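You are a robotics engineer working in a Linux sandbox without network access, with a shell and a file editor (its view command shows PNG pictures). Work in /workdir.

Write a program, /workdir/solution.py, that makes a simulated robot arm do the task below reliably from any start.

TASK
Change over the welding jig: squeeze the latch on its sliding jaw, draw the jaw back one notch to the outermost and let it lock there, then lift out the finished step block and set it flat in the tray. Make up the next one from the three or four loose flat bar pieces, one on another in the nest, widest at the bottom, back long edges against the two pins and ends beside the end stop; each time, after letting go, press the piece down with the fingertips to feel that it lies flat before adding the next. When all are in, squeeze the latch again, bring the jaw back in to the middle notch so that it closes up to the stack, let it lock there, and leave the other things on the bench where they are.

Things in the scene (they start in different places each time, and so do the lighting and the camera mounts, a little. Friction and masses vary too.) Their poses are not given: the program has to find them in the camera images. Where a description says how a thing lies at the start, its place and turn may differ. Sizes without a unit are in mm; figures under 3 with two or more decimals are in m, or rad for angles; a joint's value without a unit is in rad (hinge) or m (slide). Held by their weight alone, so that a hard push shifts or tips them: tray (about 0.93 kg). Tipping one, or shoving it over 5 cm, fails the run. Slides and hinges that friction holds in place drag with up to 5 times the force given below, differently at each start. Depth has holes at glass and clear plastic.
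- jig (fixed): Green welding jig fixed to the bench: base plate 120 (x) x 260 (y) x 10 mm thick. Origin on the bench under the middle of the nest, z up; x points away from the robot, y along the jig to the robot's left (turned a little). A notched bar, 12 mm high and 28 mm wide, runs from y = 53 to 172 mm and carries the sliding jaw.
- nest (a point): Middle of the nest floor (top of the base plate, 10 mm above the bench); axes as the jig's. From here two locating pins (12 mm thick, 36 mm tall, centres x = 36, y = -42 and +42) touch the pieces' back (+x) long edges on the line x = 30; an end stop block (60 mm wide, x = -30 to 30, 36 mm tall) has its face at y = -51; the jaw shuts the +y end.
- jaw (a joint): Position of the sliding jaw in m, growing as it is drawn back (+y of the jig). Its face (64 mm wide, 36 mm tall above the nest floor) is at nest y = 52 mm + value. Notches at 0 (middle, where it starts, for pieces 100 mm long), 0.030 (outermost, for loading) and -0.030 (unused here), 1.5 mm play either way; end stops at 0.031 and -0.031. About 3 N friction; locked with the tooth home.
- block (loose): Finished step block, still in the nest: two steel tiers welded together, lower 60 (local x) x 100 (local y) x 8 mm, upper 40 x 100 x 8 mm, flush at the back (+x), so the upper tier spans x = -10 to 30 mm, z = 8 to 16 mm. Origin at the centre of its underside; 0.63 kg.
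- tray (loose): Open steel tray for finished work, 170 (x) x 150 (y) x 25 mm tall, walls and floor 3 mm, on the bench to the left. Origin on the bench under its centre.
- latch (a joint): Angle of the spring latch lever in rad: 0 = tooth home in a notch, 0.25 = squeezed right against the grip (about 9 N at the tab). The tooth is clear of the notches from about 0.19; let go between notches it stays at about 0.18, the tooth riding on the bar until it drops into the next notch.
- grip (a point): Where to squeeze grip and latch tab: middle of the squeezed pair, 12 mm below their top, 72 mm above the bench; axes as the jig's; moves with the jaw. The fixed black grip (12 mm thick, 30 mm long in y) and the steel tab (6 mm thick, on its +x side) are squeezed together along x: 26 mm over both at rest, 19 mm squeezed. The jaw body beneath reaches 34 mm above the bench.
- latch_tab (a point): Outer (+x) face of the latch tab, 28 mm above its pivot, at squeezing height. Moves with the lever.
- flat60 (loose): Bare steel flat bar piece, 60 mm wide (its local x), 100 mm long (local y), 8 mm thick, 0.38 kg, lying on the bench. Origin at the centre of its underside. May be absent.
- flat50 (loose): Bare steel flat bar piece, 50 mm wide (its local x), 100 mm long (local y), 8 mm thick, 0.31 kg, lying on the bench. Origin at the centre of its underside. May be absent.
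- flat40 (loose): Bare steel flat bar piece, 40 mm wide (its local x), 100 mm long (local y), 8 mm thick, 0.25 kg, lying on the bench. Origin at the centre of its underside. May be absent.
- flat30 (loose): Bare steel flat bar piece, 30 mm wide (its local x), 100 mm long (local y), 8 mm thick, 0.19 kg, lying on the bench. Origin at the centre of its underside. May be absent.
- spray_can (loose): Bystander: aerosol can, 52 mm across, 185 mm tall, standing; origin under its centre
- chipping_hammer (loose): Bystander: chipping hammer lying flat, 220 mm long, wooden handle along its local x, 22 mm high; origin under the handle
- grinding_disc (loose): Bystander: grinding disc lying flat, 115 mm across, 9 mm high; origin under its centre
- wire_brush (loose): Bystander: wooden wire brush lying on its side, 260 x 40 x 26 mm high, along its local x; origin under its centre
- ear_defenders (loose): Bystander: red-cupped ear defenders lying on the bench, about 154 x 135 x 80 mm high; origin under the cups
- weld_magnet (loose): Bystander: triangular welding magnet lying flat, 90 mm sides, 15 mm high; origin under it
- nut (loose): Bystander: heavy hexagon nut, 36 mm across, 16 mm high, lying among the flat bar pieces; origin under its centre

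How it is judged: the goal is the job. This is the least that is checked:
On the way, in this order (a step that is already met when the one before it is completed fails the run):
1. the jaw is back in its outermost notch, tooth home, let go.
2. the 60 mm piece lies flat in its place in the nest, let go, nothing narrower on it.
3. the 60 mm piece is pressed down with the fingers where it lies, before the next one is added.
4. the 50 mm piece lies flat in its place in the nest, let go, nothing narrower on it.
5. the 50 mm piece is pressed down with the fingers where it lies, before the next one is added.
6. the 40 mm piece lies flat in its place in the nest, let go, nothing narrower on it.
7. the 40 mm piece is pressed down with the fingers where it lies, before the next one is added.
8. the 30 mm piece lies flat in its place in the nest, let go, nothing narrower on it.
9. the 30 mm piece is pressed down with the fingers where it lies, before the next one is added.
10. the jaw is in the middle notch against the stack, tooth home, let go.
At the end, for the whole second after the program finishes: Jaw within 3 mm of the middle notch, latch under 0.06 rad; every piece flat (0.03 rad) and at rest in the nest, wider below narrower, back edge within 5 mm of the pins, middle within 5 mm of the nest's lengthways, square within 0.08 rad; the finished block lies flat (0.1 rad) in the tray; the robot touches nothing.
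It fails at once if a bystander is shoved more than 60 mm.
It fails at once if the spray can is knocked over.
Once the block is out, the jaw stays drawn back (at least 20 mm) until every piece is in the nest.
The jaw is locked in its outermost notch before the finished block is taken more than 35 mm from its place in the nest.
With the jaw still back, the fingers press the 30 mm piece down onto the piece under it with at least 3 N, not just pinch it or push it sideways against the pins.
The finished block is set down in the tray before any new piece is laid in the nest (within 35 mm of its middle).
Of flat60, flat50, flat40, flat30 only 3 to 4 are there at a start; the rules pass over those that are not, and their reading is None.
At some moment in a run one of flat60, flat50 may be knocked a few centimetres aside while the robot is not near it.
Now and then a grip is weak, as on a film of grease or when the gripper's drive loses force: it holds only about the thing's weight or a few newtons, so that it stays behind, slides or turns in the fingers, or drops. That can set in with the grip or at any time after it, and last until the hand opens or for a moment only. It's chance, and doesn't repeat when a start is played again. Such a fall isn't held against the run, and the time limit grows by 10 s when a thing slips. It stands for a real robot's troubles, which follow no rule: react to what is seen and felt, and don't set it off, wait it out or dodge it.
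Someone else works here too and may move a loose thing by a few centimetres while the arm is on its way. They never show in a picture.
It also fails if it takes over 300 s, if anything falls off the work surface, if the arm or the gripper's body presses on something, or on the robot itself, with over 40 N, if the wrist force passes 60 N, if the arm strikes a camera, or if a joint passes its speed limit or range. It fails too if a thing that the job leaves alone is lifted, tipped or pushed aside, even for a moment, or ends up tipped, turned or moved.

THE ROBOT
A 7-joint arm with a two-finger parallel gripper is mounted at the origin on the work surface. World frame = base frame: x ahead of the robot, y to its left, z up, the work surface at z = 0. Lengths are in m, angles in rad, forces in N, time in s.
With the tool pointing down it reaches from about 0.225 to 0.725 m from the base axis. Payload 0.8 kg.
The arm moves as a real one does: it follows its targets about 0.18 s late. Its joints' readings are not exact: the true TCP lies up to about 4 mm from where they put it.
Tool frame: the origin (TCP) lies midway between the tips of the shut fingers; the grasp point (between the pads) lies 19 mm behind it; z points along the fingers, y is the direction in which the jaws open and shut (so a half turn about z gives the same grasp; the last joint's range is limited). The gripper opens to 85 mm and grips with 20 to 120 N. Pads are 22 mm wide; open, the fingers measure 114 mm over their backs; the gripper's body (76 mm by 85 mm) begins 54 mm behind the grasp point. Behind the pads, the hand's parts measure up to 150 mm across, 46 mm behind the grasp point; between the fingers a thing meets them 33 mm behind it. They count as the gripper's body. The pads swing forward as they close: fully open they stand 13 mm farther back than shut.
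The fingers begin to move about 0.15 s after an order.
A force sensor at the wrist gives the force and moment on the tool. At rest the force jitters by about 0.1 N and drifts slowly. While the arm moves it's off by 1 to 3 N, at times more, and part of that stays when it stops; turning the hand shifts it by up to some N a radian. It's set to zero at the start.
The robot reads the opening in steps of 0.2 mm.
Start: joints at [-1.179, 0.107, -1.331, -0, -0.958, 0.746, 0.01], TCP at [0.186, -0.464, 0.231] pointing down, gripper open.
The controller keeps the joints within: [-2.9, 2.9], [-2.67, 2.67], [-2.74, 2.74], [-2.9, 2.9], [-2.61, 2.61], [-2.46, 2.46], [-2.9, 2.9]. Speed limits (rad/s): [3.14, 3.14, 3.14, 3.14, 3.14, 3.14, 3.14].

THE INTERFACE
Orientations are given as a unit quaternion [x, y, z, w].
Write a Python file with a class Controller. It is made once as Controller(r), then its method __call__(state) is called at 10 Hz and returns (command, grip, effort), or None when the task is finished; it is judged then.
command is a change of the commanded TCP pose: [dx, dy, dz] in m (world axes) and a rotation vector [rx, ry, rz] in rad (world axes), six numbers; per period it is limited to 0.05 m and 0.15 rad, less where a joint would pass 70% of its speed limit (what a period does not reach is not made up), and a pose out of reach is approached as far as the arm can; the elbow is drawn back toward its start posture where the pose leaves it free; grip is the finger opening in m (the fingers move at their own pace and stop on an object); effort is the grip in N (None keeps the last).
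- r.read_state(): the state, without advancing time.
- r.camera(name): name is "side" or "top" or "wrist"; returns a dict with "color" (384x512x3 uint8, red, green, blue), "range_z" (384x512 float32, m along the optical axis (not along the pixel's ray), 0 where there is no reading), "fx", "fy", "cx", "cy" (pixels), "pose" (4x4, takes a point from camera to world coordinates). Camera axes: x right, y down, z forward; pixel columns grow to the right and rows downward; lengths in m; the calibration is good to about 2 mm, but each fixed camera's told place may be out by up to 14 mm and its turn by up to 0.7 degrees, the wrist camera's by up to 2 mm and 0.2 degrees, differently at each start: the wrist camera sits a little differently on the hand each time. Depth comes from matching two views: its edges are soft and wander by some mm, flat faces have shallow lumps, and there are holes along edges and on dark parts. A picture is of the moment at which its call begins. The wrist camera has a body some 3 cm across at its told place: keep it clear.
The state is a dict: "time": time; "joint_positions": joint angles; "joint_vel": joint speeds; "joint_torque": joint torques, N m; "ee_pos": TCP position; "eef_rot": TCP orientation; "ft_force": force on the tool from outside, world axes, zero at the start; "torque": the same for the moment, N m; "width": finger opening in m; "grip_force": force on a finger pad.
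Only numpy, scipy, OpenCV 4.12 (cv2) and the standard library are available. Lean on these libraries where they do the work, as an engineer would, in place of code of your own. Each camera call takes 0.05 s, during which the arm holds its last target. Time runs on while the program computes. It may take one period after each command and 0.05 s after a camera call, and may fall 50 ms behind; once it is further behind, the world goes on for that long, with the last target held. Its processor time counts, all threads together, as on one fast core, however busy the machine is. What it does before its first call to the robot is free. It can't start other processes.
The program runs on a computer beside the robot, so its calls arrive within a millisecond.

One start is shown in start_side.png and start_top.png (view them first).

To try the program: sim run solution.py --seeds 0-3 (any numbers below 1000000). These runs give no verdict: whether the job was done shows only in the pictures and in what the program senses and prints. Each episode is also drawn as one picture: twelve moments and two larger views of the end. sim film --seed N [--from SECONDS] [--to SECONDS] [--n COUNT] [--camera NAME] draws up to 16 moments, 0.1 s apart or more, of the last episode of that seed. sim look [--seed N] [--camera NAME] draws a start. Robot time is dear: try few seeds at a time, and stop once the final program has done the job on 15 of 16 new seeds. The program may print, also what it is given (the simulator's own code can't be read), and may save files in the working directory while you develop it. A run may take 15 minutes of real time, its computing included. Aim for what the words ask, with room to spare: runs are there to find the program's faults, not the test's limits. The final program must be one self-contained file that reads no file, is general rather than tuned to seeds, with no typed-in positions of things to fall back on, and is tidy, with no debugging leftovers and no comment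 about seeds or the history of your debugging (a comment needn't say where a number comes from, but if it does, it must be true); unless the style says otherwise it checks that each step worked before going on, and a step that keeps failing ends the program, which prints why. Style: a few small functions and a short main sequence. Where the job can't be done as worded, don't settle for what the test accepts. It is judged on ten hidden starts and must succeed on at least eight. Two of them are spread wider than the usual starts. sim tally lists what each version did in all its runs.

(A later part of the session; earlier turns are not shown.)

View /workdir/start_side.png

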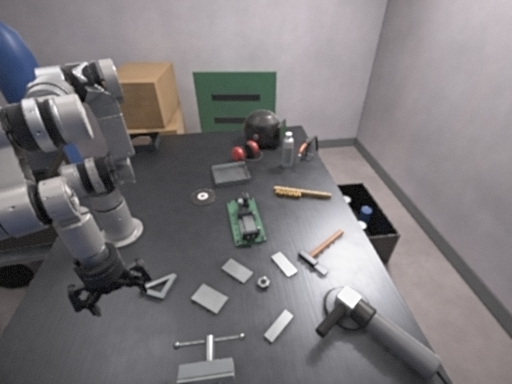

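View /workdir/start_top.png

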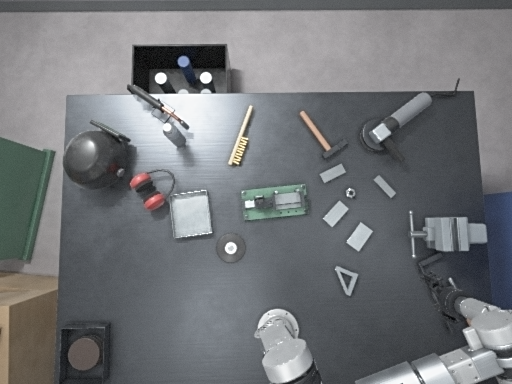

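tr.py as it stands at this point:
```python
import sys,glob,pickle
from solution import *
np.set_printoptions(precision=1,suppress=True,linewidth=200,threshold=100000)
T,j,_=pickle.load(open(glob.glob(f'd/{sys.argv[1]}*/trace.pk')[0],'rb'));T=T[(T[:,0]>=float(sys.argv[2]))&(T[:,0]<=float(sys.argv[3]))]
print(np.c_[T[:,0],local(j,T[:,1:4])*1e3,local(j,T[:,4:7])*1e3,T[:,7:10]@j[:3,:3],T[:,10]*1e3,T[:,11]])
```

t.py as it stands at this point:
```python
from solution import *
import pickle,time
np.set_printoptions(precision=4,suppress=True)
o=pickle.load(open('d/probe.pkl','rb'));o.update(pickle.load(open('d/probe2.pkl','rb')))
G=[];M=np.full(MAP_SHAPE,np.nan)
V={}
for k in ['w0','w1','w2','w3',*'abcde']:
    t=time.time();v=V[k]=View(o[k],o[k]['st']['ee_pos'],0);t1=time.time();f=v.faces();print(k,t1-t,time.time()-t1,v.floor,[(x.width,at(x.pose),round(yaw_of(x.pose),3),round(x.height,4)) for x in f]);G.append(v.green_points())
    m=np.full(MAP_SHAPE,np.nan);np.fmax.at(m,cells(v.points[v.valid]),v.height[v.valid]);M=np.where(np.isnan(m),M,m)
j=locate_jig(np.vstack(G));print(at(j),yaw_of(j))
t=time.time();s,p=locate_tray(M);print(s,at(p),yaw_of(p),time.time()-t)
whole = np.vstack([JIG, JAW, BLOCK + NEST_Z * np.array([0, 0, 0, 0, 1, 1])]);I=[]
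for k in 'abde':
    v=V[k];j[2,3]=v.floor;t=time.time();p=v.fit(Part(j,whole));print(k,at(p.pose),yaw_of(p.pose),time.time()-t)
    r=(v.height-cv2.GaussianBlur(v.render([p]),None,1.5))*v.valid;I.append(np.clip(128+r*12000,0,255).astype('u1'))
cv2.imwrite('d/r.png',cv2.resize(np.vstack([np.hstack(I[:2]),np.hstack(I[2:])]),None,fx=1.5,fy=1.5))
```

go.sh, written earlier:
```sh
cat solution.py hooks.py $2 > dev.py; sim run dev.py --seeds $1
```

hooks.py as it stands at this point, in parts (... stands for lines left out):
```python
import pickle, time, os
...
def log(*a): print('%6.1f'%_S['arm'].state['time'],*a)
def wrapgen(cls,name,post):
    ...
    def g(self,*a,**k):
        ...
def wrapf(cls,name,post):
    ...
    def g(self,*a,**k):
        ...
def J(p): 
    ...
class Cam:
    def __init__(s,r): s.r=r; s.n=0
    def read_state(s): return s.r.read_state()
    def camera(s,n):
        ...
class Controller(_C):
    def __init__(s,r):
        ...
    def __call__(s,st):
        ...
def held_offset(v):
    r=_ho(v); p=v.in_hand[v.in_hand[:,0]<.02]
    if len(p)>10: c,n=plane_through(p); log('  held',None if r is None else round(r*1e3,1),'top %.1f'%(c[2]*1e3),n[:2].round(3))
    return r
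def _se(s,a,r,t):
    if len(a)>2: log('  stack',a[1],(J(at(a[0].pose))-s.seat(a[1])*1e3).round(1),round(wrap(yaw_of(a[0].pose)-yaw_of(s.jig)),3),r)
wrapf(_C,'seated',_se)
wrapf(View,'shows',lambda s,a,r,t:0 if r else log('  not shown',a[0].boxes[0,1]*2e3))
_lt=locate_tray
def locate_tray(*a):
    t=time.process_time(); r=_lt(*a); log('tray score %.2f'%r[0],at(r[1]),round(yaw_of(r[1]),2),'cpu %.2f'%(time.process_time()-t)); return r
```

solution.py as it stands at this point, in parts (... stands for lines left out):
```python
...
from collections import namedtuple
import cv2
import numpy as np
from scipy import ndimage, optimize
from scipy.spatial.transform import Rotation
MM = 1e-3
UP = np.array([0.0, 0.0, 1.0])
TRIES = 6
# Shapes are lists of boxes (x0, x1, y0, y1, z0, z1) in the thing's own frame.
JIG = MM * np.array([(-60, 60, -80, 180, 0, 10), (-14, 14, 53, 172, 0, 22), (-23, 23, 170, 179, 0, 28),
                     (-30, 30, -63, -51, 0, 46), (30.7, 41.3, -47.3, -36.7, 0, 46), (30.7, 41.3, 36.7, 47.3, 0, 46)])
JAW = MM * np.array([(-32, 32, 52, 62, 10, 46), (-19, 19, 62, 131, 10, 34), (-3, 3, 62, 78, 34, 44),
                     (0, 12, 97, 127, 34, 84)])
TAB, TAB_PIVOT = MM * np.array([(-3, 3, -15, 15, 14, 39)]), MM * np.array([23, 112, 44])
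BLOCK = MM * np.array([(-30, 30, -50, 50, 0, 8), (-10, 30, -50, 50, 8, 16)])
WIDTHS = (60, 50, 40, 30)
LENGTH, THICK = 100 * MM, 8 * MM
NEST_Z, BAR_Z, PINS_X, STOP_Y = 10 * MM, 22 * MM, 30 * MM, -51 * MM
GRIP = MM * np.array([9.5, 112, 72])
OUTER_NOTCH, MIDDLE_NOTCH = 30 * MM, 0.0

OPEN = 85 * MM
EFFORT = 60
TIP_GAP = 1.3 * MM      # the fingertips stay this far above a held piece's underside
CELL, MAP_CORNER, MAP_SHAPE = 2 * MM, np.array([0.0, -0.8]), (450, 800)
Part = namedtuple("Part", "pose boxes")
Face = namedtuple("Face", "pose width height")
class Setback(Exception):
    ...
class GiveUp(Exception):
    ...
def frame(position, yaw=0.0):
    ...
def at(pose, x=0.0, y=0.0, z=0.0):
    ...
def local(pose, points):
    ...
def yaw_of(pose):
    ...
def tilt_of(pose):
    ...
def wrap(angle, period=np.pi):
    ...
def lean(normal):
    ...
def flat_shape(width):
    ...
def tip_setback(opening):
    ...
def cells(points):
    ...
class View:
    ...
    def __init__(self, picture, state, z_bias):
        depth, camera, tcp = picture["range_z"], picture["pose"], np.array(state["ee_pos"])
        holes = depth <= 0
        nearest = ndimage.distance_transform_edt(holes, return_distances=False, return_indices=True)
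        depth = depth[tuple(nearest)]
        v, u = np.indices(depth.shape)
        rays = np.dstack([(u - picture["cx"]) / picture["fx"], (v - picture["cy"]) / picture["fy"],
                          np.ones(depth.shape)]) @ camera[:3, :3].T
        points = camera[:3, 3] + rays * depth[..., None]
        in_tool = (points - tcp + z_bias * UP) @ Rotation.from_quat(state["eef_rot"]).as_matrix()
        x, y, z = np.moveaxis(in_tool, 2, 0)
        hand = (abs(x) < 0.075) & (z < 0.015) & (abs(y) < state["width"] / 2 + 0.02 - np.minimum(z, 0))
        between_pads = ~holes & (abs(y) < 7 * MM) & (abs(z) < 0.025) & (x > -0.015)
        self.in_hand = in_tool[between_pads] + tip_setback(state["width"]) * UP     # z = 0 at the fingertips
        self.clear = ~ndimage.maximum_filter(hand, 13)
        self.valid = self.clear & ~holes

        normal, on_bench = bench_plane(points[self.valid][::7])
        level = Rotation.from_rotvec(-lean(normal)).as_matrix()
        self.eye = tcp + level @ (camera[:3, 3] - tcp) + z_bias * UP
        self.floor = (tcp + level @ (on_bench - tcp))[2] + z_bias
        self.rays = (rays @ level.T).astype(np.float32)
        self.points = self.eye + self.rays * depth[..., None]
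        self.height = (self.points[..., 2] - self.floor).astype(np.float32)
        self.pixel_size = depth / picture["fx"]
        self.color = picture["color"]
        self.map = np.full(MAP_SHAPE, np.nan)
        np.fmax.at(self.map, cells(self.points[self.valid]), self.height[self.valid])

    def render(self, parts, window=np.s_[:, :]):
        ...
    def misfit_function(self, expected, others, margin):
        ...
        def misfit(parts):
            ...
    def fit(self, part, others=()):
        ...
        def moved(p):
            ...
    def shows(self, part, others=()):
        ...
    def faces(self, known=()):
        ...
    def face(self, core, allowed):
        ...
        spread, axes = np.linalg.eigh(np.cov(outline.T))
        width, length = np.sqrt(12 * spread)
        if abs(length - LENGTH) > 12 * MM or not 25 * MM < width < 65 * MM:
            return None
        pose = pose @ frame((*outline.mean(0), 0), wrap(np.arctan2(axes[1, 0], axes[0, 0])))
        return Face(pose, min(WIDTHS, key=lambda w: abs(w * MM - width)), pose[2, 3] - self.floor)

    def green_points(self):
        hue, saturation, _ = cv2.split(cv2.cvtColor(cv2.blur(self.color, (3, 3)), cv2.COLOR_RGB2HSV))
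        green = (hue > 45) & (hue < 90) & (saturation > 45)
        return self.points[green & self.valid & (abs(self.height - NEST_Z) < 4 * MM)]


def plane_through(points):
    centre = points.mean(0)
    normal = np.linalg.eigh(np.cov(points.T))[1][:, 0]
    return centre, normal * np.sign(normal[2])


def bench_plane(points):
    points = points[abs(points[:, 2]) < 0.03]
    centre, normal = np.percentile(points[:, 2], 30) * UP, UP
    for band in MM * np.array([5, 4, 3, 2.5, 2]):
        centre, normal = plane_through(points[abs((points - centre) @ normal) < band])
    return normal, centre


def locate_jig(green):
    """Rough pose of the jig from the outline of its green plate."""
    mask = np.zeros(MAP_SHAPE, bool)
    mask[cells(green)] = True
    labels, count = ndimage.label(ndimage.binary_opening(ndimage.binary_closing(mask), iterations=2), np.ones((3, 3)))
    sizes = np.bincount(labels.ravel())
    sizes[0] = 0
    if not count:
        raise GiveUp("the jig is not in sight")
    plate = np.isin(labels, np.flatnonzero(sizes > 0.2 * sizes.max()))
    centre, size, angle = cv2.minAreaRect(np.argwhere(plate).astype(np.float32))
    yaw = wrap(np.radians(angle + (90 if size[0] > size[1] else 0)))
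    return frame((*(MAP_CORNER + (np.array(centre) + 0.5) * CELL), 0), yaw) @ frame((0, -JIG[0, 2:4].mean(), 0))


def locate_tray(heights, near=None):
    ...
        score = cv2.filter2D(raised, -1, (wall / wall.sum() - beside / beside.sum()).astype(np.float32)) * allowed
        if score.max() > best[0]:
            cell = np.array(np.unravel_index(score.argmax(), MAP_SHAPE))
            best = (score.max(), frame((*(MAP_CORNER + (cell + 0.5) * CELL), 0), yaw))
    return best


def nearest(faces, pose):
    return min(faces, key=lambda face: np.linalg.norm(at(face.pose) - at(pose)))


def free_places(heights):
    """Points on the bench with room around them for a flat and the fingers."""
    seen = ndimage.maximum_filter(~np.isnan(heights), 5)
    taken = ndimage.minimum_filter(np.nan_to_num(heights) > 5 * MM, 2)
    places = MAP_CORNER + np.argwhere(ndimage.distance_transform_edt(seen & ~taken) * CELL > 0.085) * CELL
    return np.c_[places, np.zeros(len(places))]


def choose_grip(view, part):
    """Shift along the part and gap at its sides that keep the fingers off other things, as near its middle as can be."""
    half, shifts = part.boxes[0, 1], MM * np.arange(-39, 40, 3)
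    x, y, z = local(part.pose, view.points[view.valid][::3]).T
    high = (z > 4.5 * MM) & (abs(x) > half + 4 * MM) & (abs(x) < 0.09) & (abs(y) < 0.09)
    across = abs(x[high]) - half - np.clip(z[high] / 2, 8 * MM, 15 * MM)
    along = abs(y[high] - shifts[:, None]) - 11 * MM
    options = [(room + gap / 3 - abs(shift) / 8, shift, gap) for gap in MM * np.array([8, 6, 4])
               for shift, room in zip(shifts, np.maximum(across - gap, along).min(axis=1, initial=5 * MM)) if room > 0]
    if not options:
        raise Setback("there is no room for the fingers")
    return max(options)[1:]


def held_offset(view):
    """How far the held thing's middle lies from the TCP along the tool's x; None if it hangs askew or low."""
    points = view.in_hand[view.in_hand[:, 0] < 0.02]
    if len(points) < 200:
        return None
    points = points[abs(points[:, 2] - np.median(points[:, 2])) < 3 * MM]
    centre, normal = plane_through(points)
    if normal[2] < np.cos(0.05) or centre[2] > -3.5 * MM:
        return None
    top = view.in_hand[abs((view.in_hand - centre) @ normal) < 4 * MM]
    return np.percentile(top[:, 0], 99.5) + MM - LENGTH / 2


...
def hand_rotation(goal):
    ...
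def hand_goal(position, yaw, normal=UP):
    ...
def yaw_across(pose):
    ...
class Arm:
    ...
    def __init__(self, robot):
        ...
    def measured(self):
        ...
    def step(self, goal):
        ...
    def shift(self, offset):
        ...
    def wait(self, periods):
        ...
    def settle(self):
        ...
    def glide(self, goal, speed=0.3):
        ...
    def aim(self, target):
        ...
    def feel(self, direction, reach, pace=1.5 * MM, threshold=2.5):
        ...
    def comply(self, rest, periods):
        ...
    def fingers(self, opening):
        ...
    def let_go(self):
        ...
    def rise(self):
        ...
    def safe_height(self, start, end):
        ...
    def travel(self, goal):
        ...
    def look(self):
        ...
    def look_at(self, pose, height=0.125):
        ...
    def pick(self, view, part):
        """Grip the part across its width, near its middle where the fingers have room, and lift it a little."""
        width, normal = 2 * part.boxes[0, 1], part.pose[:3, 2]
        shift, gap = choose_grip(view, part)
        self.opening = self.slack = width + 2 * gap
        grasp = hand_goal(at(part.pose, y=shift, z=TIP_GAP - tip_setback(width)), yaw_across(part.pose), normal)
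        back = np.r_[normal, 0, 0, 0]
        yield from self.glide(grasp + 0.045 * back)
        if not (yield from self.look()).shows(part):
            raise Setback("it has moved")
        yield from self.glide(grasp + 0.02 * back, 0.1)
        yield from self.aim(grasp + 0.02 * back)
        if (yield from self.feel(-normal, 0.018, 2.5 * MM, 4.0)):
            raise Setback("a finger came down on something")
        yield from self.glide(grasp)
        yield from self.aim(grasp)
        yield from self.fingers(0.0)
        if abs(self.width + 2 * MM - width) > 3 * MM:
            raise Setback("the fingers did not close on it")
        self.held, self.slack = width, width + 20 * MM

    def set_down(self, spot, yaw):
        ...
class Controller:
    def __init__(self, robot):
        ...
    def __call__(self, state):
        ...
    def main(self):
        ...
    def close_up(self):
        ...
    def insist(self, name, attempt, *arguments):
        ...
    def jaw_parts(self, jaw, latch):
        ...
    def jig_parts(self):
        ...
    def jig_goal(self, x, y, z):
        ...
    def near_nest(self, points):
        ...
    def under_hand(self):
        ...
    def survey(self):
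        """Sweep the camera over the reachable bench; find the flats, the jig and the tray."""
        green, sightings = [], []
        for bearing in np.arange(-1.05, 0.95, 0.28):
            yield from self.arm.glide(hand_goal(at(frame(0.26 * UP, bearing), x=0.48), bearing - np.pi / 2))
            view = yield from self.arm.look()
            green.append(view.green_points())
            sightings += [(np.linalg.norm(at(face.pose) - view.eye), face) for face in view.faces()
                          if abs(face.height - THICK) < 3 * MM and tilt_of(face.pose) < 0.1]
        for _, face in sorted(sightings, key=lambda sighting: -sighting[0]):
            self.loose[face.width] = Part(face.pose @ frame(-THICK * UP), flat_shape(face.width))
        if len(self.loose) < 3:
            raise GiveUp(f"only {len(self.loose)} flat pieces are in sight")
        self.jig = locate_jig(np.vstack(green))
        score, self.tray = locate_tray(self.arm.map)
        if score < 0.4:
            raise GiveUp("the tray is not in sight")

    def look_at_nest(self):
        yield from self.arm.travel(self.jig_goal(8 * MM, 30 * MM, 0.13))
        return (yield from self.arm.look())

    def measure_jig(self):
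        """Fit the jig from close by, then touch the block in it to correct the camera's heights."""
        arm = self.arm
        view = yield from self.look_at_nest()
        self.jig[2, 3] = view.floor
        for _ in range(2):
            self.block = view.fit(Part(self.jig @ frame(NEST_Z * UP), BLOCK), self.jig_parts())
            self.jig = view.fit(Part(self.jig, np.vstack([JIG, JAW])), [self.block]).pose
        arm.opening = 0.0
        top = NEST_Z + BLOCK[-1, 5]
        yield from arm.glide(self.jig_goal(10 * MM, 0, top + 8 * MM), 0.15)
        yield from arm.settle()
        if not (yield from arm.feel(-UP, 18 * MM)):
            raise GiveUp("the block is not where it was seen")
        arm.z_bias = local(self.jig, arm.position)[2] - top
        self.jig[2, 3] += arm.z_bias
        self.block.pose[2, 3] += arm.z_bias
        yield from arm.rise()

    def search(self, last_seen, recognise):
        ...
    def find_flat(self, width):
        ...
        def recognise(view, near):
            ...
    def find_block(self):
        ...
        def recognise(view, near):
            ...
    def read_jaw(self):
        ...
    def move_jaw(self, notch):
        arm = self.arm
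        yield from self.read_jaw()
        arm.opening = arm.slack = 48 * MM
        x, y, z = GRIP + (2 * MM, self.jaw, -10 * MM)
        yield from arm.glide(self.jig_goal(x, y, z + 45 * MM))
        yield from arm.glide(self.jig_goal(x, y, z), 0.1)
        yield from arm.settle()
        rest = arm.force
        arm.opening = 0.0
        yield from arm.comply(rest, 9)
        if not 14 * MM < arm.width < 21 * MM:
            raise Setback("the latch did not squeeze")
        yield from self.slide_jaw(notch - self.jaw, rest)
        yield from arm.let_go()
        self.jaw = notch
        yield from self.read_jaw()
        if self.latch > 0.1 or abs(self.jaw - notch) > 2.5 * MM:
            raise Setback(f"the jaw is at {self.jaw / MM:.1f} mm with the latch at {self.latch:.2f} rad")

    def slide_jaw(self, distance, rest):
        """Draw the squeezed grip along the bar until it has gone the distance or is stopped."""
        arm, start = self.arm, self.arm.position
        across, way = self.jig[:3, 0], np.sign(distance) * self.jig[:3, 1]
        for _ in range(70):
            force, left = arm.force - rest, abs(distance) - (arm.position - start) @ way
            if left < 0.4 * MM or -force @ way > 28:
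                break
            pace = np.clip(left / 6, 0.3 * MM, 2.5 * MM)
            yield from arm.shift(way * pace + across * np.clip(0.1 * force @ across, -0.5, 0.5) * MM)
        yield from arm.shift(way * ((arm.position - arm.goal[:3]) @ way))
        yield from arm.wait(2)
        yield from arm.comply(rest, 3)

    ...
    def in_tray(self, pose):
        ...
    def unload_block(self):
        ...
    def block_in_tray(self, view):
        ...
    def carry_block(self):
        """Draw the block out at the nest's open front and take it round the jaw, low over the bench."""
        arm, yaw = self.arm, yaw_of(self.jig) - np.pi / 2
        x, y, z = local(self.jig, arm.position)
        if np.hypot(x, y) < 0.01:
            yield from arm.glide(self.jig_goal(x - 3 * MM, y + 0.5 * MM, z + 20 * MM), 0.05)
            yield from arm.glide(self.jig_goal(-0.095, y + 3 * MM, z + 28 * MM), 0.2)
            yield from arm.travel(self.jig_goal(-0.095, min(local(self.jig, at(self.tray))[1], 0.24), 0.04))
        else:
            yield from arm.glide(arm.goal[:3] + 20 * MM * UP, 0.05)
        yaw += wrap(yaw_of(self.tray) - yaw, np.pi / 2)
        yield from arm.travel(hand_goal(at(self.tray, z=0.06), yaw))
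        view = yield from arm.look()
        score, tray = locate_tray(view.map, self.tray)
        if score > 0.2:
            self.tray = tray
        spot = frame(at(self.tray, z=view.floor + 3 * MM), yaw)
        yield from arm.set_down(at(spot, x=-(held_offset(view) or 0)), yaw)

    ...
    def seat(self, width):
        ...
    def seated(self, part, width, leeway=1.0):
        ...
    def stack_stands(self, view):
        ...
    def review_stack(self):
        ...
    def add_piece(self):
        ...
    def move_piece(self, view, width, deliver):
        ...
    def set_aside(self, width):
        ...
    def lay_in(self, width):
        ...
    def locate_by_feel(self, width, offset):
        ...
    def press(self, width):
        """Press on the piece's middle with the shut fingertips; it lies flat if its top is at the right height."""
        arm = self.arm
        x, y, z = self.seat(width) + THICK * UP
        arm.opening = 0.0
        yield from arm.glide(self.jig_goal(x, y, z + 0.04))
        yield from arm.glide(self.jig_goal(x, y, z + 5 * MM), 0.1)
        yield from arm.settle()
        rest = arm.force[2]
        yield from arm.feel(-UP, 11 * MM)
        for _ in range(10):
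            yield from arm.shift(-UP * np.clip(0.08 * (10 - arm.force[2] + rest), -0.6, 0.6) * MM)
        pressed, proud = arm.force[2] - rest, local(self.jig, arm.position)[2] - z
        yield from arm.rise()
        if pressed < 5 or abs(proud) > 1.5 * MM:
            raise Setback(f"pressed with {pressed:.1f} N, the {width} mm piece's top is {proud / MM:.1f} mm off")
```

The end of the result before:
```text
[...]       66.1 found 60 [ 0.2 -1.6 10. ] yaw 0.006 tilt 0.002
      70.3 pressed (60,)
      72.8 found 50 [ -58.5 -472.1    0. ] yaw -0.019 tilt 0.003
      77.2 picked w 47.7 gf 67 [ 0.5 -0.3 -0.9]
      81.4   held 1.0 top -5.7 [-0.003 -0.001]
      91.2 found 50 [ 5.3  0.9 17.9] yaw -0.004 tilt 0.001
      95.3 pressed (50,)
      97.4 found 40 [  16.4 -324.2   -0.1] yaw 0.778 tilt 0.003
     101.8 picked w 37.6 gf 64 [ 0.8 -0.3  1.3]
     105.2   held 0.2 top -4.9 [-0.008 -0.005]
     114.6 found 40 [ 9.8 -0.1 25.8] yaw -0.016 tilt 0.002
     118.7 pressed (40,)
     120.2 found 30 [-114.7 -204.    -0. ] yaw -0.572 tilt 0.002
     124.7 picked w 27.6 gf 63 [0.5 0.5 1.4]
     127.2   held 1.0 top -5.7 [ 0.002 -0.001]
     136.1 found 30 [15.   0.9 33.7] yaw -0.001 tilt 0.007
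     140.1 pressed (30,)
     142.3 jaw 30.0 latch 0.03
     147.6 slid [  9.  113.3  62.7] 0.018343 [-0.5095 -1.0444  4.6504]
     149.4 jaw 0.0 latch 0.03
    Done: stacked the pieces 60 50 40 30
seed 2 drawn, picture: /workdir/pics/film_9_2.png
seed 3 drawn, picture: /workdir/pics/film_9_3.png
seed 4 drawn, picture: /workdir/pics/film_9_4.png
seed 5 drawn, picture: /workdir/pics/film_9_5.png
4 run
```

```bash
cd /workdir; python3 tr.py 0366 31.5 34; python3 tr.py 0366 131.5 134.6; cat > map.py <<'E'
import sys,glob,pickle
from solution import *
I=[]
for d in sys.argv[1:]:
    M=np.full(MAP_SHAPE,np.nan);G=[]
    for f in sorted(glob.glob(f'd/{d}*/*.pkl'))[:8]:
        p,st,b=pickle.load(open(f,'rb'));v=View(p,st,b);M=np.where(np.isnan(v.map),M,v.map);G.append(v.green_points())
    h=cv2.applyColorMap(np.clip(np.sqrt(np.clip(np.nan_to_num(M),0,1)/.2)*255,0,255).astype('u1'),cv2.COLORMAP_TURBO);h[np.isnan(M)]=0
    h[cells(np.vstack(G))]=255;I.append(h[::-1,::-1]); print(np.nanmax(M[120:220,:170]))
cv2.imwrite('d/s.png',np.vstack([np.hstack(I[:2]),np.hstack(I[2:])]))
E
python3 map.py 0366 03b5 0401 045e
```

View /workdir/d/s.png

```text
[[31.6 -1.5 -0.4  7.1 -1.4 -0.5  6.2  0.2 -0.1 -0.3 76.   0. ]
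 [31.7 -1.4 -0.4  6.9 -1.3 -0.5  5.9  0.2 -0.2  0.2 76.   0. ]
 [31.8 -1.2 -0.4  7.  -1.3 -0.6  5.6  0.3 -0.5  0.  76.   0. ]
 [31.9 -1.3 -0.4  6.6 -1.4 -0.6  5.4  0.3 -0.2 -0.1 76.   0. ]
 [32.  -1.2 -0.5  6.4 -1.4 -0.6  5.3  0.5 -0.4 -0.1 76.   0. ]
 [32.1 -1.1 -0.6  6.3 -1.4 -0.5  6.2  0.4 -0.2  0.1 76.   0. ]
 [32.2 -1.3 -0.6  6.1 -1.4 -0.5  6.2  0.3 -0.3 -0.1 70.3  0. ]
 [32.3 -1.1 -0.7  7.2 -1.4 -0.5  6.2 -0.7  0.1 -2.5 58.1 70.8]
 [32.4 -0.4 -0.8  6.8 -1.4 -0.5  6.2  1.  -0.6 -1.5 58.1 71.3]
 [32.5 -0.5 -0.8  6.7 -1.5 -0.5  7.2  0.5 -0.4  4.1 58.1 72.2]
 [32.6 -0.7 -0.6  5.8 -1.8 -0.5 10.   1.6 -0.5 -1.5 59.7 13.6]
 [32.7 -1.3 -0.6  6.1 -2.2 -0.4 14.2  2.1 -0.4 -1.6 59.7 12.2]
 [32.8 -3.3 -0.5  8.9 -2.6 -0.4 18.8  0.8 -0.  -1.2 59.7  9.5]
 [32.9 -2.5 -0.7 13.9 -3.  -0.3 22.9  1.8  0.2 -0.3 57.5  0.7]
 [33.  -1.4 -0.9 20.2 -3.3 -0.3 25.8  2.  -0.9  0.1 42.2  0.7]
 [33.1 -4.1 -0.7 22.4 -3.3 -0.3 25.8  1.1 -0.4 -1.5 39.1 14.1]
 [33.2 -4.6 -0.5 24.  -3.3 -0.3 25.8 -0.2 -0.5 -0.3 45.1  0. ]
 [33.3 -3.7 -0.5 25.4 -3.3 -0.3 25.8  0.7 -0.3  0.1 59.7  0. ]
 [33.4 -3.9 -0.4 25.3 -3.3 -0.3 25.8  0.6 -0.5 -0.1 73.8  0. ]
 [33.5 -3.8 -0.3 25.4 -3.3 -0.3 25.8  0.4 -0.4 -0.2 80.   0. ]
 [33.6 -3.9 -0.4 25.4 -3.3 -0.3 25.8  0.3 -0.4  0.  80.   0. ]
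 [33.7 -3.9 -0.3 25.4 -3.3 -0.3 31.5  0.3  0.  -0.5 80.   0. ]
 [33.8 -4.  -0.3 28.3 -3.3 -0.3 47.   1.1 -0.5 -0.8 80.   0. ]
 [33.9 -4.6 -0.3 37.8 -3.3 -0.3 68.3 -0.   0.6 -1.1 80.   0. ]
 [34.  -3.2 -0.4 55.5 -3.3 -0.3 89.5  0.3 -0.4 -1.  80.   0. ]]
[[131.6   8.4 142.6  62.9   5.  132.6  62.    3.6   5.6   2.1  18.3  57.7]
 [131.7   8.4 139.6  62.9   5.3 130.1  62.    3.5   4.6   2.   18.3  58.2]
 [131.8   8.4 137.2  62.9   5.6 127.6  62.    3.2   4.8   2.4  18.3  58.6]
 [131.9   8.5 134.7  62.9   5.9 125.1  62.    2.5   5.1   2.3  18.3  59.1]
 [132.    8.5 132.2  62.9   6.1 122.6  62.    2.6   5.    2.5  18.3  59.6]
 [132.1   8.5 129.7  62.9   6.3 120.1  62.    2.    5.    2.6  18.3  60.1]
 [132.2   8.5 127.2  62.9   6.5 117.6  62.    1.3   4.7   2.9  18.3  60.5]
 [132.3   8.6 124.7  62.9   6.6 115.3  62.    1.4   4.8   3.4  18.3  60.8]
 [132.4   8.6 122.2  62.9   6.7 113.5  62.    1.4   4.8   3.1  18.3  61. ]
 [132.5   8.6 119.7  62.9   6.8 112.   62.    1.7   4.5   3.4  18.3  61.2]
 [132.6   8.6 117.6  62.9   7.  111.   62.    1.9   4.9   3.7  18.3  61.3]
 [132.7   8.6 115.8  62.9   7.1 110.3  62.    1.8   4.6   3.5  18.3  61.6]
 [132.8   8.6 114.4  62.9   7.3 109.9  62.    1.7   4.9   3.6  18.3  61.7]
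 [132.9   8.6 113.1  62.8   7.4 109.6  62.    1.8   4.9   3.6  18.3  61.8]
 [133.    8.6 112.3  62.9   7.4 113.1  62.    2.2   4.6   3.1  18.3  61.9]
 [133.1   8.6 112.2  62.8   7.4 113.1  62.    2.8   4.    2.9  18.3  61.7]
 [133.2   8.6 112.2  62.8   7.4 113.1  62.    3.    2.8   4.1  18.3  61.9]
 [133.3   8.6 112.2  62.8   7.9 113.7  62.    3.5   1.8   4.6  18.3  62.1]
 [133.4   8.6 112.2  62.8   8.5 114.2  62.    3.2   0.6   5.2  18.3  62.9]
 [133.5   8.6 112.2  62.8   9.1 114.3  62.    2.3  -0.1   5.8  18.3  63.9]
 [133.6   8.6 112.2  62.8   9.1 114.3  62.    1.7  -0.3   6.4  18.3  64.9]
 [133.7  10.6 112.3  62.6   9.1 114.3  62.    8.6   0.1   1.4  24.3   2.9]
 [133.8   5.1 112.1  60.6   9.1 114.3  62.    1.5   0.2   1.3  39.1   0.7]
 [133.9   1.2 112.1  57.2   9.1 114.3  62.    0.5  -0.1  -1.   48.    0. ]
 [134.    3.3 113.1  58.7   9.1 114.3  62.    0.3  -0.5   0.4  48.    0. ]
 [134.1   4.9 114.3  58.7   9.1 114.3  66.7   0.8  -0.   -0.2  48.    0. ]
 [134.2   5.8 114.9  60.8   9.1 114.3  78.8   0.7   0.3  -1.1  48.    0. ]
 [134.3   7.7 115.3  70.4   9.1 114.3  93.9   0.3   0.1  -0.5  48.    0. ]
 [134.4   9.2 115.6  84.5   9.1 114.3 106.1   0.5   0.3  -0.3  48.    0. ]
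 [134.5  10.2 115.8  98.1   9.1 114.3 110.7   0.4   0.3   0.7  48.    0. ]
 [134.6  10.4 115.9 107.    9.2 116.9 115.    0.3  -0.4   0.6  48.    0. ]]
0.16217704117298126
0.16135698556900024
0.1628291755914688
0.16251282393932343
```

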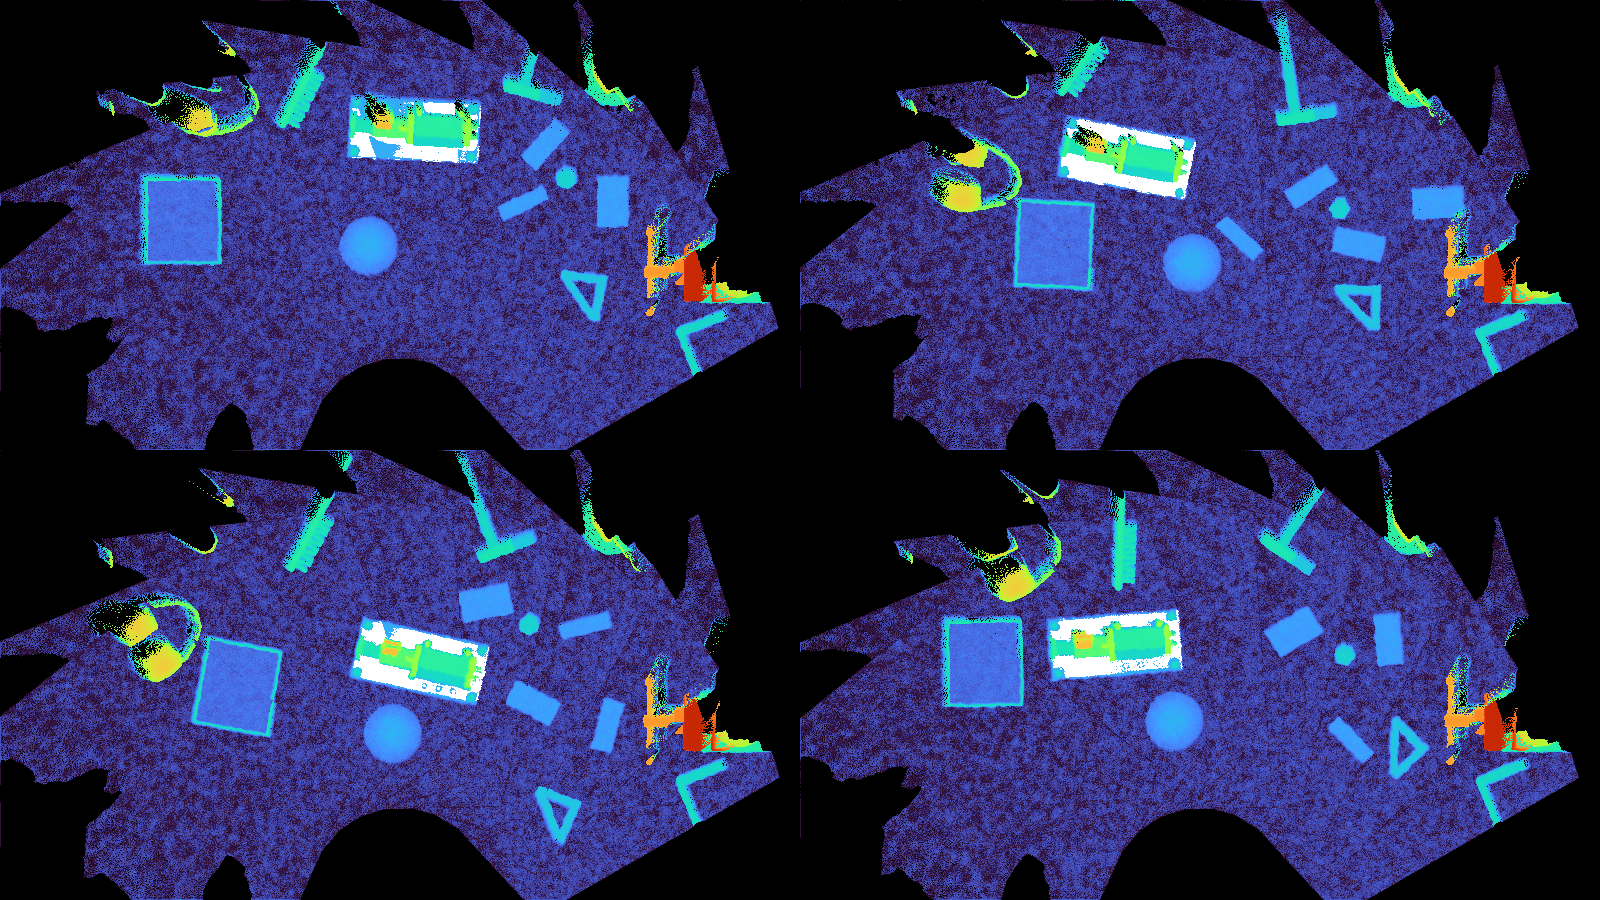

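```bash
cd /workdir; python3 - <<'E'
s=open('solution.py').read()
def rep(a,b):
    global s
    assert s.count(a)==1,a
    s=s.replace(a,b)
def cut(a,b,new):
    global s
    i=s.index(a);j=s.index(b,i);s=s[:i]+new+s[j:]
rep("""WIDTHS = (60""","""TRAY = MM * np.array([(-85, 85, -75, 75, 0, 3), (-87, 87, -77, -70, 0, 15), (-87, 87, 70, 77, 0, 15),
                      (-87, -80, -77, 77, 0, 15), (80, 87, -77, 77, 0, 15)])     # walls as blurred in a depth picture
WIDTHS = (60""")
cut("\n    def green_points","\n\ndef plane_through","")
rep("""        self.color = picture["color"]
""","")
cut("def locate_jig","def nearest",'''def locate(heights, boxes, yaws, near=None):
    """Where the shape best explains a height map. Returns the share explained and the pose."""
    seen = np.isfinite(heights).astype(np.float32)
    heights = np.clip(np.nan_to_num(heights), 0, boxes[:, 5].max()).astype(np.float32)
    radius = int(np.hypot(abs(boxes[:, :2]).max(), abs(boxes[:, 2:4]).max()) / CELL)
    offsets = CELL * np.mgrid[-radius:radius + 1, -radius:radius + 1, 0:1][..., 0].transpose(1, 2, 0)
    allowed = True
    if near is not None:
        allowed = np.hypot(*(np.indices(MAP_SHAPE) - np.reshape(cells(at(near)), (2, 1, 1)))) < 0.08 / CELL
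    best = (0, None)
    for yaw in yaws:
        x, y, _ = np.moveaxis(local(frame(0, yaw), offsets), 2, 0)
        shape = np.max([z1 * ((x > x0) & (x < x1) & (y > y0) & (y < y1)) for x0, x1, y0, y1, _, z1 in boxes], axis=0)
        agreement, clutter, expected = (cv2.filter2D(image, -1, kernel.astype(np.float32), borderType=cv2.BORDER_CONSTANT)
                                        for image, kernel in ((heights, shape), (heights ** 2, shape > 0), (seen, shape ** 2)))
        share = allowed * (2 * agreement - clutter) / np.maximum(expected, 0.4 * (shape ** 2).sum())
        if share.max() > best[0]:
            cell = np.array(np.unravel_index(share.argmax(), MAP_SHAPE))
            best = (share.max(), frame((*(MAP_CORNER + (cell + 0.5) * CELL), 0), yaw))
    return best


''')
rep("green, sightings = [], []","sightings = []")
rep("            green.append(view.green_points())\n","")
cut("        self.jig = locate_jig(","    def look_at_nest",'''        loaded_jig = np.vstack([JIG, JAW, BLOCK + NEST_Z * np.array([0, 0, 0, 0, 1, 1])])
        jig_share, self.jig = locate(self.arm.map, loaded_jig, np.arange(-0.8, 0.81, 0.05))
        tray_share, self.tray = locate(self.arm.map, TRAY, np.arange(-1.57, 1.57, 0.07))
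        if min(jig_share, tray_share) < 0.5:
            raise GiveUp("the jig or the tray is not in sight")

''')
rep("""        score, tray = locate_tray(view.map, self.tray)
        if score > 0.2:
""","""        share, tray = locate(view.map, TRAY, yaw_of(self.tray) + np.arange(-0.49, 0.5, 0.07), self.tray)
        if share > 0.4:
""")
cut("def choose_grip","def held_offset",'''def neighbours(view, part):
    """Points of the other things around the part, in the arm's frame and in the part's."""
    points = view.points[view.valid][::3]
    inside = local(part.pose, points)
    x, y = abs(inside[:, :2]).T
    around = ((x > part.boxes[0, 1] + 4 * MM) | (y > LENGTH / 2 + 4 * MM)) & (np.maximum(x, y) < 0.11)
    return points[around], inside[around]


def choose_grip(view, part):
    """Shift along the part and gap at its sides that keep the hand off other things; None if there is no room."""
    half, shifts = part.boxes[0, 1], MM * np.arange(-39, 40, 3)
    _, inside = neighbours(view, part)
    x, y, z = inside[(inside[:, 2] > 4.5 * MM) & (abs(inside[:, 0]) > half + 4 * MM)].T / MM
    across = MM * (abs(x) - np.interp(z, (16, 30, 55), (8, 15, 33))) - half
    along = abs(MM * y - shifts[:, None]) - MM * np.interp(z, (40, 65), (11, 38))
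    options = [(room + gap / 3 - abs(shift) / 8, shift, gap) for gap in MM * np.array([8, 6, 4])
               for shift, room in zip(shifts, np.maximum(across - gap, along).min(axis=1, initial=5 * MM)) if room > 0]
    return max(options)[1:] if options else None


def way_out(view, part):
    """The level direction in which a hemmed-in part finds the most room."""
    half = part.boxes[0, 1]
    points, _ = neighbours(view, part)
    lowest = part.pose[2, 3] - abs(part.pose[2, :2]) @ (half, LENGTH / 2)
    points = points[points[:, 2] > lowest + 4.5 * MM]

    def crowding(way):
        x, y, _ = abs(np.vstack([local(part.pose, points - way * gone) for gone in (0.012, 0.024, 0.036)])).T
        return np.sum((x < half + 18 * MM) & (y < LENGTH / 2)) + 20 * np.sum((x < half) & (y < LENGTH / 2))
    return min((frame(0, yaw_of(part.pose) + k * np.pi / 4)[:3, 0] for k in range(8)), key=crowding)


''')
cut("    def pick(","        back = np.r_",'''    def bear_down(self, goal, periods, drift=0.0):
        """Press with 10 N on the place with the shut fingertips, drifting along meanwhile. Returns the force."""
        self.opening = 0.0
        yield from self.glide([*goal[:2], goal[2] + 0.04, *goal[3:]])
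        yield from self.glide([*goal[:2], goal[2] + 6 * MM], 0.1)
        yield from self.settle()
        rest = self.force[2]
        yield from self.feel(-UP, 12 * MM)
        for period in range(periods):
            lacking = 10 - (self.force[2] - rest)
            yield from self.shift(drift * (period > 4) - UP * np.clip(0.1 * lacking, -1, 1) * MM)
        return self.force[2] - rest

    def clear_of_camera(self, grasp):
        """The same grip with the hand turned half round, if that keeps the camera off something tall."""
        turned = hand_goal(grasp[:3], grasp[5] + np.pi)
        turned[3:5] = grasp[3:5]
        in_reach = np.isclose(turned[5], grasp[5] + np.pi)
        return turned if in_reach and self.safe_height(turned, turned) < self.safe_height(grasp, grasp) - 5 * MM else grasp

    def pick(self, view, part):
        """Grip the part across its width, as near its middle as there is room for the fingers."""
        width, normal, yaw = 2 * part.boxes[0, 1], part.pose[:3, 2], yaw_across(part.pose)
        grip = choose_grip(view, part)
        if not grip:
            self.slack = 0.0
            yield from self.bear_down(hand_goal(at(part.pose, z=part.boxes[-1, 5]), yaw), 25, 2 * MM * way_out(view, part))
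            raise Setback("there was no room for the fingers, so it was drawn clear")
        shift, gap = grip
        self.opening = self.slack = width + 2 * gap
        grasp = self.clear_of_camera(hand_goal(at(part.pose, y=shift, z=TIP_GAP - tip_setback(width)), yaw, normal))
        if abs(grasp[5] - self.goal[5]) > 0.5:
            yield from self.travel(hand_goal([*grasp[:2], self.goal[2]], grasp[5]))
''')
rep("""        if (yield from self.feel(-normal, 0.018, 2.5 * MM, 4.0)):
            raise Setback("a finger came down on something")
        yield from self.glide(grasp)
        yield from self.aim(grasp)
""","""        if not (yield from self.feel(-normal, 0.019, 2.5 * MM, 4.0)):
            yield from self.glide(grasp)
            yield from self.aim(grasp)
        if (self.position - grasp[:3]) @ normal > 4 * MM:
            raise Setback("a finger came down on something")
""")
cut("        arm.opening = 0.0\n        yield from arm.glide(self.jig_goal(x, y, z + 0.04))","        yield from arm.rise()\n        if pressed",'''        pressed = yield from arm.bear_down(self.jig_goal(x, y, z), 10)
        proud = local(self.jig, arm.position)[2] - z
''')
rep("pace = np.clip(left / 6, 0.3 * MM, 2.5 * MM)","pace = np.clip(left / 7 - 0.2 * MM, 0.3 * MM, 2.5 * MM)")
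open('solution.py','w').write(s)
h=open('hooks.py').read()
h=h[:h.index("_lt=locate_tray")]+'''_lt=locate
def locate(*a):
    t=time.process_time(); r=_lt(*a); log('locate %.2f'%r[0],at(r[1]),round(yaw_of(r[1]),2),'cpu %.2f'%(time.process_time()-t)); return r
wrapgen(Arm,'bear_down',lambda s,a,r:log('  bear %.1f'%r,J(s.position)))
'''
open('hooks.py','w').write(h)
E
cat > t.py <<'E'
import sys,glob,pickle,time
from solution import *
np.set_printoptions(precision=3,suppress=True)
J=np.vstack([JIG, JAW, BLOCK + NEST_Z * np.array([0, 0, 0, 0, 1, 1])])
for d in glob.glob('d/0*'):
    M=np.full(MAP_SHAPE,np.nan);fs=sorted(glob.glob(d+'/*.pkl'));_,jig,tray=pickle.load(open(d+'/trace.pk','rb'))
    for f in fs[:8]:
        p,st,b=pickle.load(open(f,'rb'));v=View(p,st,b);M=np.where(np.isnan(v.map),M,v.map)
    t=time.time();a,p=locate(M,J,np.arange(-.8,.81,.05));b,q=locate(M,TRAY,np.arange(-1.57,1.57,.07));t=time.time()-t
    M2=M.copy();i,j=cells(at(q));M2[i-30:i+30,j-60:j+60]=0;b2,_=locate(M2,TRAY,np.arange(-1.57,1.57,.07))
    print(d,round(a,2),at(p)-at(jig),round(yaw_of(p)-yaw_of(jig),3),round(b,2),'2nd',round(b2,2),at(q)-at(tray),round(yaw_of(q)-yaw_of(tray),2),round(t,2),end=' ')
    for f in fs[8:]:
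        p,st,b=pickle.load(open(f,'rb'))
        if np.linalg.norm((st['ee_pos']-at(tray))[:2])<.01:
            v=View(p,st,b);c,q=locate(v.map,TRAY,yaw_of(tray)+np.arange(-.49,.5,.07),tray@frame((.03,.02,0)));print(round(c,2),at(q)-at(tray));break
E
python3 t.py
```

```text
d/03661e9e 0.77 [ 0.001 -0.002  0.001] 0.008 0.85 2nd 0.59 [0.002 0.    0.   ] 0.05 2.71 0.93 [0. 0. 0.]
d/045e9555 0.77 [-0.001 -0.001  0.001] -0.021 0.88 2nd 0.59 [0.002 0.    0.   ] 0.05 2.64 0.91 [0.002 0.    0.   ]
d/0401f856 0.84 [ 0.002 -0.002  0.001] 0.031 0.9 2nd 0.58 [0. 0. 0.] 0.02 2.6 0.93 [0. 0. 0.]
d/042b4f03 0.73 [ 0.002 -0.002  0.001] 0.016 0.88 2nd 0.58 [0. 0. 0.] -0.01 2.58 0.91 [0. 0. 0.]
d/03b50db6 0.78 [ 0.001 -0.001  0.001] -0.011 0.89 2nd 0.58 [ 0.    -0.002  0.   ] 0.04 2.68 0.92 [0. 0. 0.]
d/04565311 0.85 [ 0.    -0.     0.001] -0.012 0.91 2nd 0.67 [0. 0. 0.] 0.0 2.73 0.92 [0.    0.002 0.   ]
```

```bash
cd /workdir; sed -i 's/tray_share) < 0.5:/tray_share) < 0.55:/; s/if share > 0.4:/if share > 0.6:/' solution.py
cat > inj.py <<'E'
_C2=Controller
class Controller(_C2):
    def __init__(s,r):
        _C2.__init__(s,r); s.done=set(); s.n=0; s.rng=None
    def __call__(s,st):
        r=_C2.__call__(s,st)
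        if r is None: return r
        if s.rng is None and 'id' in _S: s.rng=np.random.default_rng(int(_S['id'],16)); s.u=s.rng.uniform(0,1,10)
        a=s.arm
        if a.held and s.n==0:
            blk=not s.in_tray(s.block.pose) and len(s.stack)==0 and 'out' not in s.done
            p=J(a.position); w=round(a.held*1e3)
            if blk:
                t=local(s.tray,a.position)
                if 'b' not in s.done and abs(t[0])<.12 and abs(t[1])<.085+.04*s.u[0]: s.done.add('b'); s.n=3; s.w=a.held+.006; log('INJECT block',p)
            elif w not in s.done and w!=SKIP and abs(p[1])<15 and -85+40*s.u[w//10]<p[0]<-10 and a.goal[0]-a.position[0]>.005:
                s.done.add(w); s.n=3; s.w=a.held+.006; log('INJECT',w,p)
        if s.n: s.n-=1; return r[0],s.w,r[2]
        return r
SKIP=60
E
bash go.sh 6-8 inj.py > log; grep -v "feel\|  stack.*True" log
```

```text
seed 6: ran (162.53 s, 4.83 s of it while the program computed)
  peaks (forces smoothed over 0.04 s; joint_speed as a share of its limit): {'wrist_N': 13.18, 'joint_speed': 0.43}; upsets: ['flat60 knocked at 9.2 s']
  printed:
    ID 041cd7d9
      10.9 locate 0.71 [ 0.651 -0.093  0.   ] -0.15 cpu 1.17
      10.9 locate 0.89 [0.463 0.279 0.   ] 0.18 cpu 1.69
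      10.9 survey {30: array([ 0.3826, -0.2853]), 60: array([ 0.5155, -0.1322]), 40: array([ 0.5195, -0.2843])} jig [ 0.651 -0.093  0.   ] -0.15 tray [0.463 0.279 0.   ] 0.18
      20.5 jig [ 0.6475 -0.0906 -0.0007] -0.129 bias 0.68
      21.7 jaw -0.5 latch 0.03
      27.8 slid [  9.2 143.7  63. ] 0.018343 [-0.7446 -2.4421  4.9963]
      29.6 jaw 30.0 latch 0.03
      30.9 found 60 [-1.   0.1 10.1] yaw -0.002 tilt 0.002
      35.7 picked w 58.1 gf 70 [ 0.9 -0.1 -3. ]
      39.4 INJECT block [-124.5  262.7   44.8]
    40.0 s, take the block to the tray: it slipped out of the fingers
      42.0 found 60 [-181.6  327.9   14.7] yaw 0.308 tilt 0.235
      46.6 picked w 58.1 gf 66 [  1.2 -38.1  -2. ]
      48.7 locate 0.91 [0.461 0.279 0.   ] 0.18 cpu 0.60
      48.7   held -37.2 top -11.7 [-0.027  0.997]
      50.1   held -37.6 top -11.7 [ 0.004 -1.   ]
      54.0 found 60 [-232.   344.1    3.2] yaw 0.306 tilt 0.005
      56.3 found 60 [-130.   -15.6    0. ] yaw -0.159 tilt 0.003
      60.8 picked w 57.7 gf 69 [ 2.   0.2 -2.6]
      62.5   held 1.4 top -6.7 [-0.007  0.004]
      72.9 found 60 [ 0.  -1.2 10. ] yaw -0.001 tilt 0.001
      76.3   bear 10.0 [ 1.3 -0.9 18. ]
      77.0 pressed (60,)
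      78.4 found 40 [-101.2 -206.1    0.1] yaw -0.481 tilt 0.004
      83.2 picked w 37.8 gf 64 [1.1 0.1 0.1]
      85.6   held 0.8 top -7.0 [0.001 0.001]
      86.4 INJECT 40 [-65.4   5.2  33.1]
    87.0 s, lay in the next piece: it slipped out of the fingers
      89.1 found 40 [-40.2   6.1  15.3] yaw 0.003 tilt 0.265
      94.0 picked w 38.0 gf 62 [-1.  -0.2 -0.9]
      95.8   held 1.0 top -7.4 [-0.003  0.012]
     105.2 found 40 [ 9.9  0.7 18.1] yaw 0.005 tilt 0.002
     108.7   bear 8.6 [10.7 -0.8 26. ]
     109.3 pressed (40,)
     111.2 found 30 [-236.5 -224.8    0.2] yaw -0.590 tilt 0.005
     115.7 picked w 27.6 gf 62 [1.7 0.2 2. ]
     118.4   held 1.0 top -6.0 [-0.003 -0.004]
     119.4 INJECT 30 [-34.8   5.7  33.3]
    120.0 s, lay in the next piece: it slipped out of the fingers
     123.2 found 30 [-81.9   7.3   0.1] yaw -0.051 tilt 0.004
     128.2   bear 10.0 [-109.3    8.     8. ]
    128.2 s, lay in the next piece: there was no room for the fingers, so it was drawn clear
     130.1 found 30 [-120.5    8.7    0.1] yaw -0.058 tilt 0.005
     134.6 picked w 27.6 gf 63 [1.1 0.3 1.9]
     136.2   held 1.1 top -6.2 [-0.002  0.019]
     145.6 found 30 [14.9  0.7 26.1] yaw -0.000 tilt 0.005
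     149.1   bear 9.6 [15.9 -0.6 34. ]
     149.7 pressed (30,)
     151.9 jaw 30.0 latch 0.03
     158.0 slid [  9.4 113.5  62.7] 0.018343 [-0.105  -1.1695  4.8207]
     159.8 jaw 0.5 latch 0.03
    Done: stacked the pieces 60 40 30
seed 7: ran (75.75 s, 3.65 s of it while the program computed)
  peaks (forces smoothed over 0.04 s; joint_speed as a share of its limit): {'wrist_N': 14.97, 'joint_speed': 0.43}; upsets: ['flat60 knocked at 33.3 s']
  printed:
    ID 03c52ff1
      10.8 locate 0.72 [0.657 0.081 0.   ] 0.05 cpu 1.17
      10.8 locate 0.83 [0.431 0.281 0.   ] 0.18 cpu 1.69
      10.8 survey {40: array([ 0.5194, -0.0992]), 60: array([ 0.579 , -0.3369]), 50: array([ 0.5747, -0.1871])} jig [0.657 0.081 0.   ] 0.05 tray [0.431 0.281 0.   ] 0.18
      19.8 jig [ 0.6557  0.0807 -0.0007] 0.078 bias 1.38
      21.0 jaw -0.5 latch 0.0
      27.1 slid [  7.9 143.7  63. ] 0.018343 [-0.0734 -2.6429  4.62  ]
      29.0 jaw 30.0 latch 0.03
      30.3 found 60 [-1.4  0.3 10. ] yaw 0.001 tilt 0.002
      35.1 picked w 58.1 gf 71 [ 0.4 -0.  -3. ]
      38.0 INJECT block [-96.  141.   57.6]
    38.6 s, take the block to the tray: it slipped out of the fingers
      40.7 found 60 [-90.3 199.7  13.6] yaw -0.073 tilt 0.415
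      45.6   bear -0.1 [-86.2 164.2  17.9]
    45.6 s, take the block to the tray: there was no room for the fingers, so it was drawn clear
      47.6 found 60 [-92.5 188.6  -0. ] yaw 0.022 tilt 0.003
      52.6   bear 10.3 [-89.9 157.5  16. ]
    52.6 s, take the block to the tray: there was no room for the fingers, so it was drawn clear
      54.6 found 60 [-90.8 151.3   0.1] yaw 0.006 tilt 0.007
      59.6   bear 10.4 [-90.2 186.   16. ]
    59.6 s, take the block to the tray: there was no room for the fingers, so it was drawn clear
      61.2 found 60 [-90.7 188.1   0.2] yaw -0.003 tilt 0.005
      66.3   bear 9.6 [-89.2 155.3  16. ]
    66.3 s, take the block to the tray: there was no room for the fingers, so it was drawn clear
      68.3 found 60 [-90.7 150.8   0. ] yaw 0.004 tilt 0.011
      73.5   bear 10.3 [-90.2 185.5  16. ]
    73.5 s, take the block to the tray: there was no room for the fingers, so it was drawn clear
    Stopped: could not take the block to the tray in 6 tries
seed 8: ran (102.96 s, 3.96 s of it while the program computed)
  peaks (forces smoothed over 0.04 s; joint_speed as a share of its limit): {'wrist_N': 13.42, 'joint_speed': 0.43}; upsets: ['flat50 knocked at 17.2 s']
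  printed:
    ID 03ea6a2c
      11.0 locate 0.77 [0.519 0.125 0.   ] 0.0 cpu 1.18
      11.0 locate 0.84 [0.549 0.421 0.   ] -0.1 cpu 1.68
      11.0 survey {50: array([ 0.397 , -0.2726]), 40: array([ 0.6245, -0.2754]), 30: array([0.5657, 0.116 ]), 60: array([ 0.3693, -0.4198])} jig [0.519 0.125 0.   ] 0.0 tray [0.549 0.421 0.   ] -0.1
      19.4 jig [ 0.5185  0.1253 -0.0007] 0.012 bias 0.05
      20.6 jaw -0.5 latch 0.03
      26.6 slid [  7.5 143.3  63. ] 0.018343 [-0.3206 -2.2146  5.6086]
      28.4 jaw 30.0 latch 0.03
      29.7 found 60 [-0.8 -0.8  9.8] yaw -0.003 tilt 0.004
      34.3 picked w 58.1 gf 71 [ 0.   0.2 -2.6]
      37.3 INJECT block [-95.4 204.2  38.3]
    37.9 s, take the block to the tray: it slipped out of the fingers
      40.0 found 60 [-100.9  238.1   -0. ] yaw -0.039 tilt 0.004
      44.6 picked w 57.9 gf 70 [  0.9 -23.2  -2.5]
      47.4 locate 0.89 [0.547 0.421 0.   ] -0.1 cpu 0.56
      47.4   held -22.3 top -13.6 [-0.006  0.003]
      48.8   held -22.2 top -13.4 [-0.019  0.03 ]
      53.0 found 60 [ 35.3 297.8   2.8] yaw -0.109 tilt 0.002
    61.1 s, lay in the next piece: it is not in sight
    69.1 s, lay in the next piece: it is not in sight
    77.1 s, lay in the next piece: it is not in sight
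    85.1 s, lay in the next piece: it is not in sight
    93.1 s, lay in the next piece: it is not in sight
    101.1 s, lay in the next piece: it is not in sight
    Stopped: could not lay in the next piece in 6 tries
seed 6 drawn, picture: /workdir/pics/film_12_6.png
seed 7 drawn, picture: /workdir/pics/film_12_7.png
seed 8 drawn, picture: /workdir/pics/film_12_8.png
3 run
```

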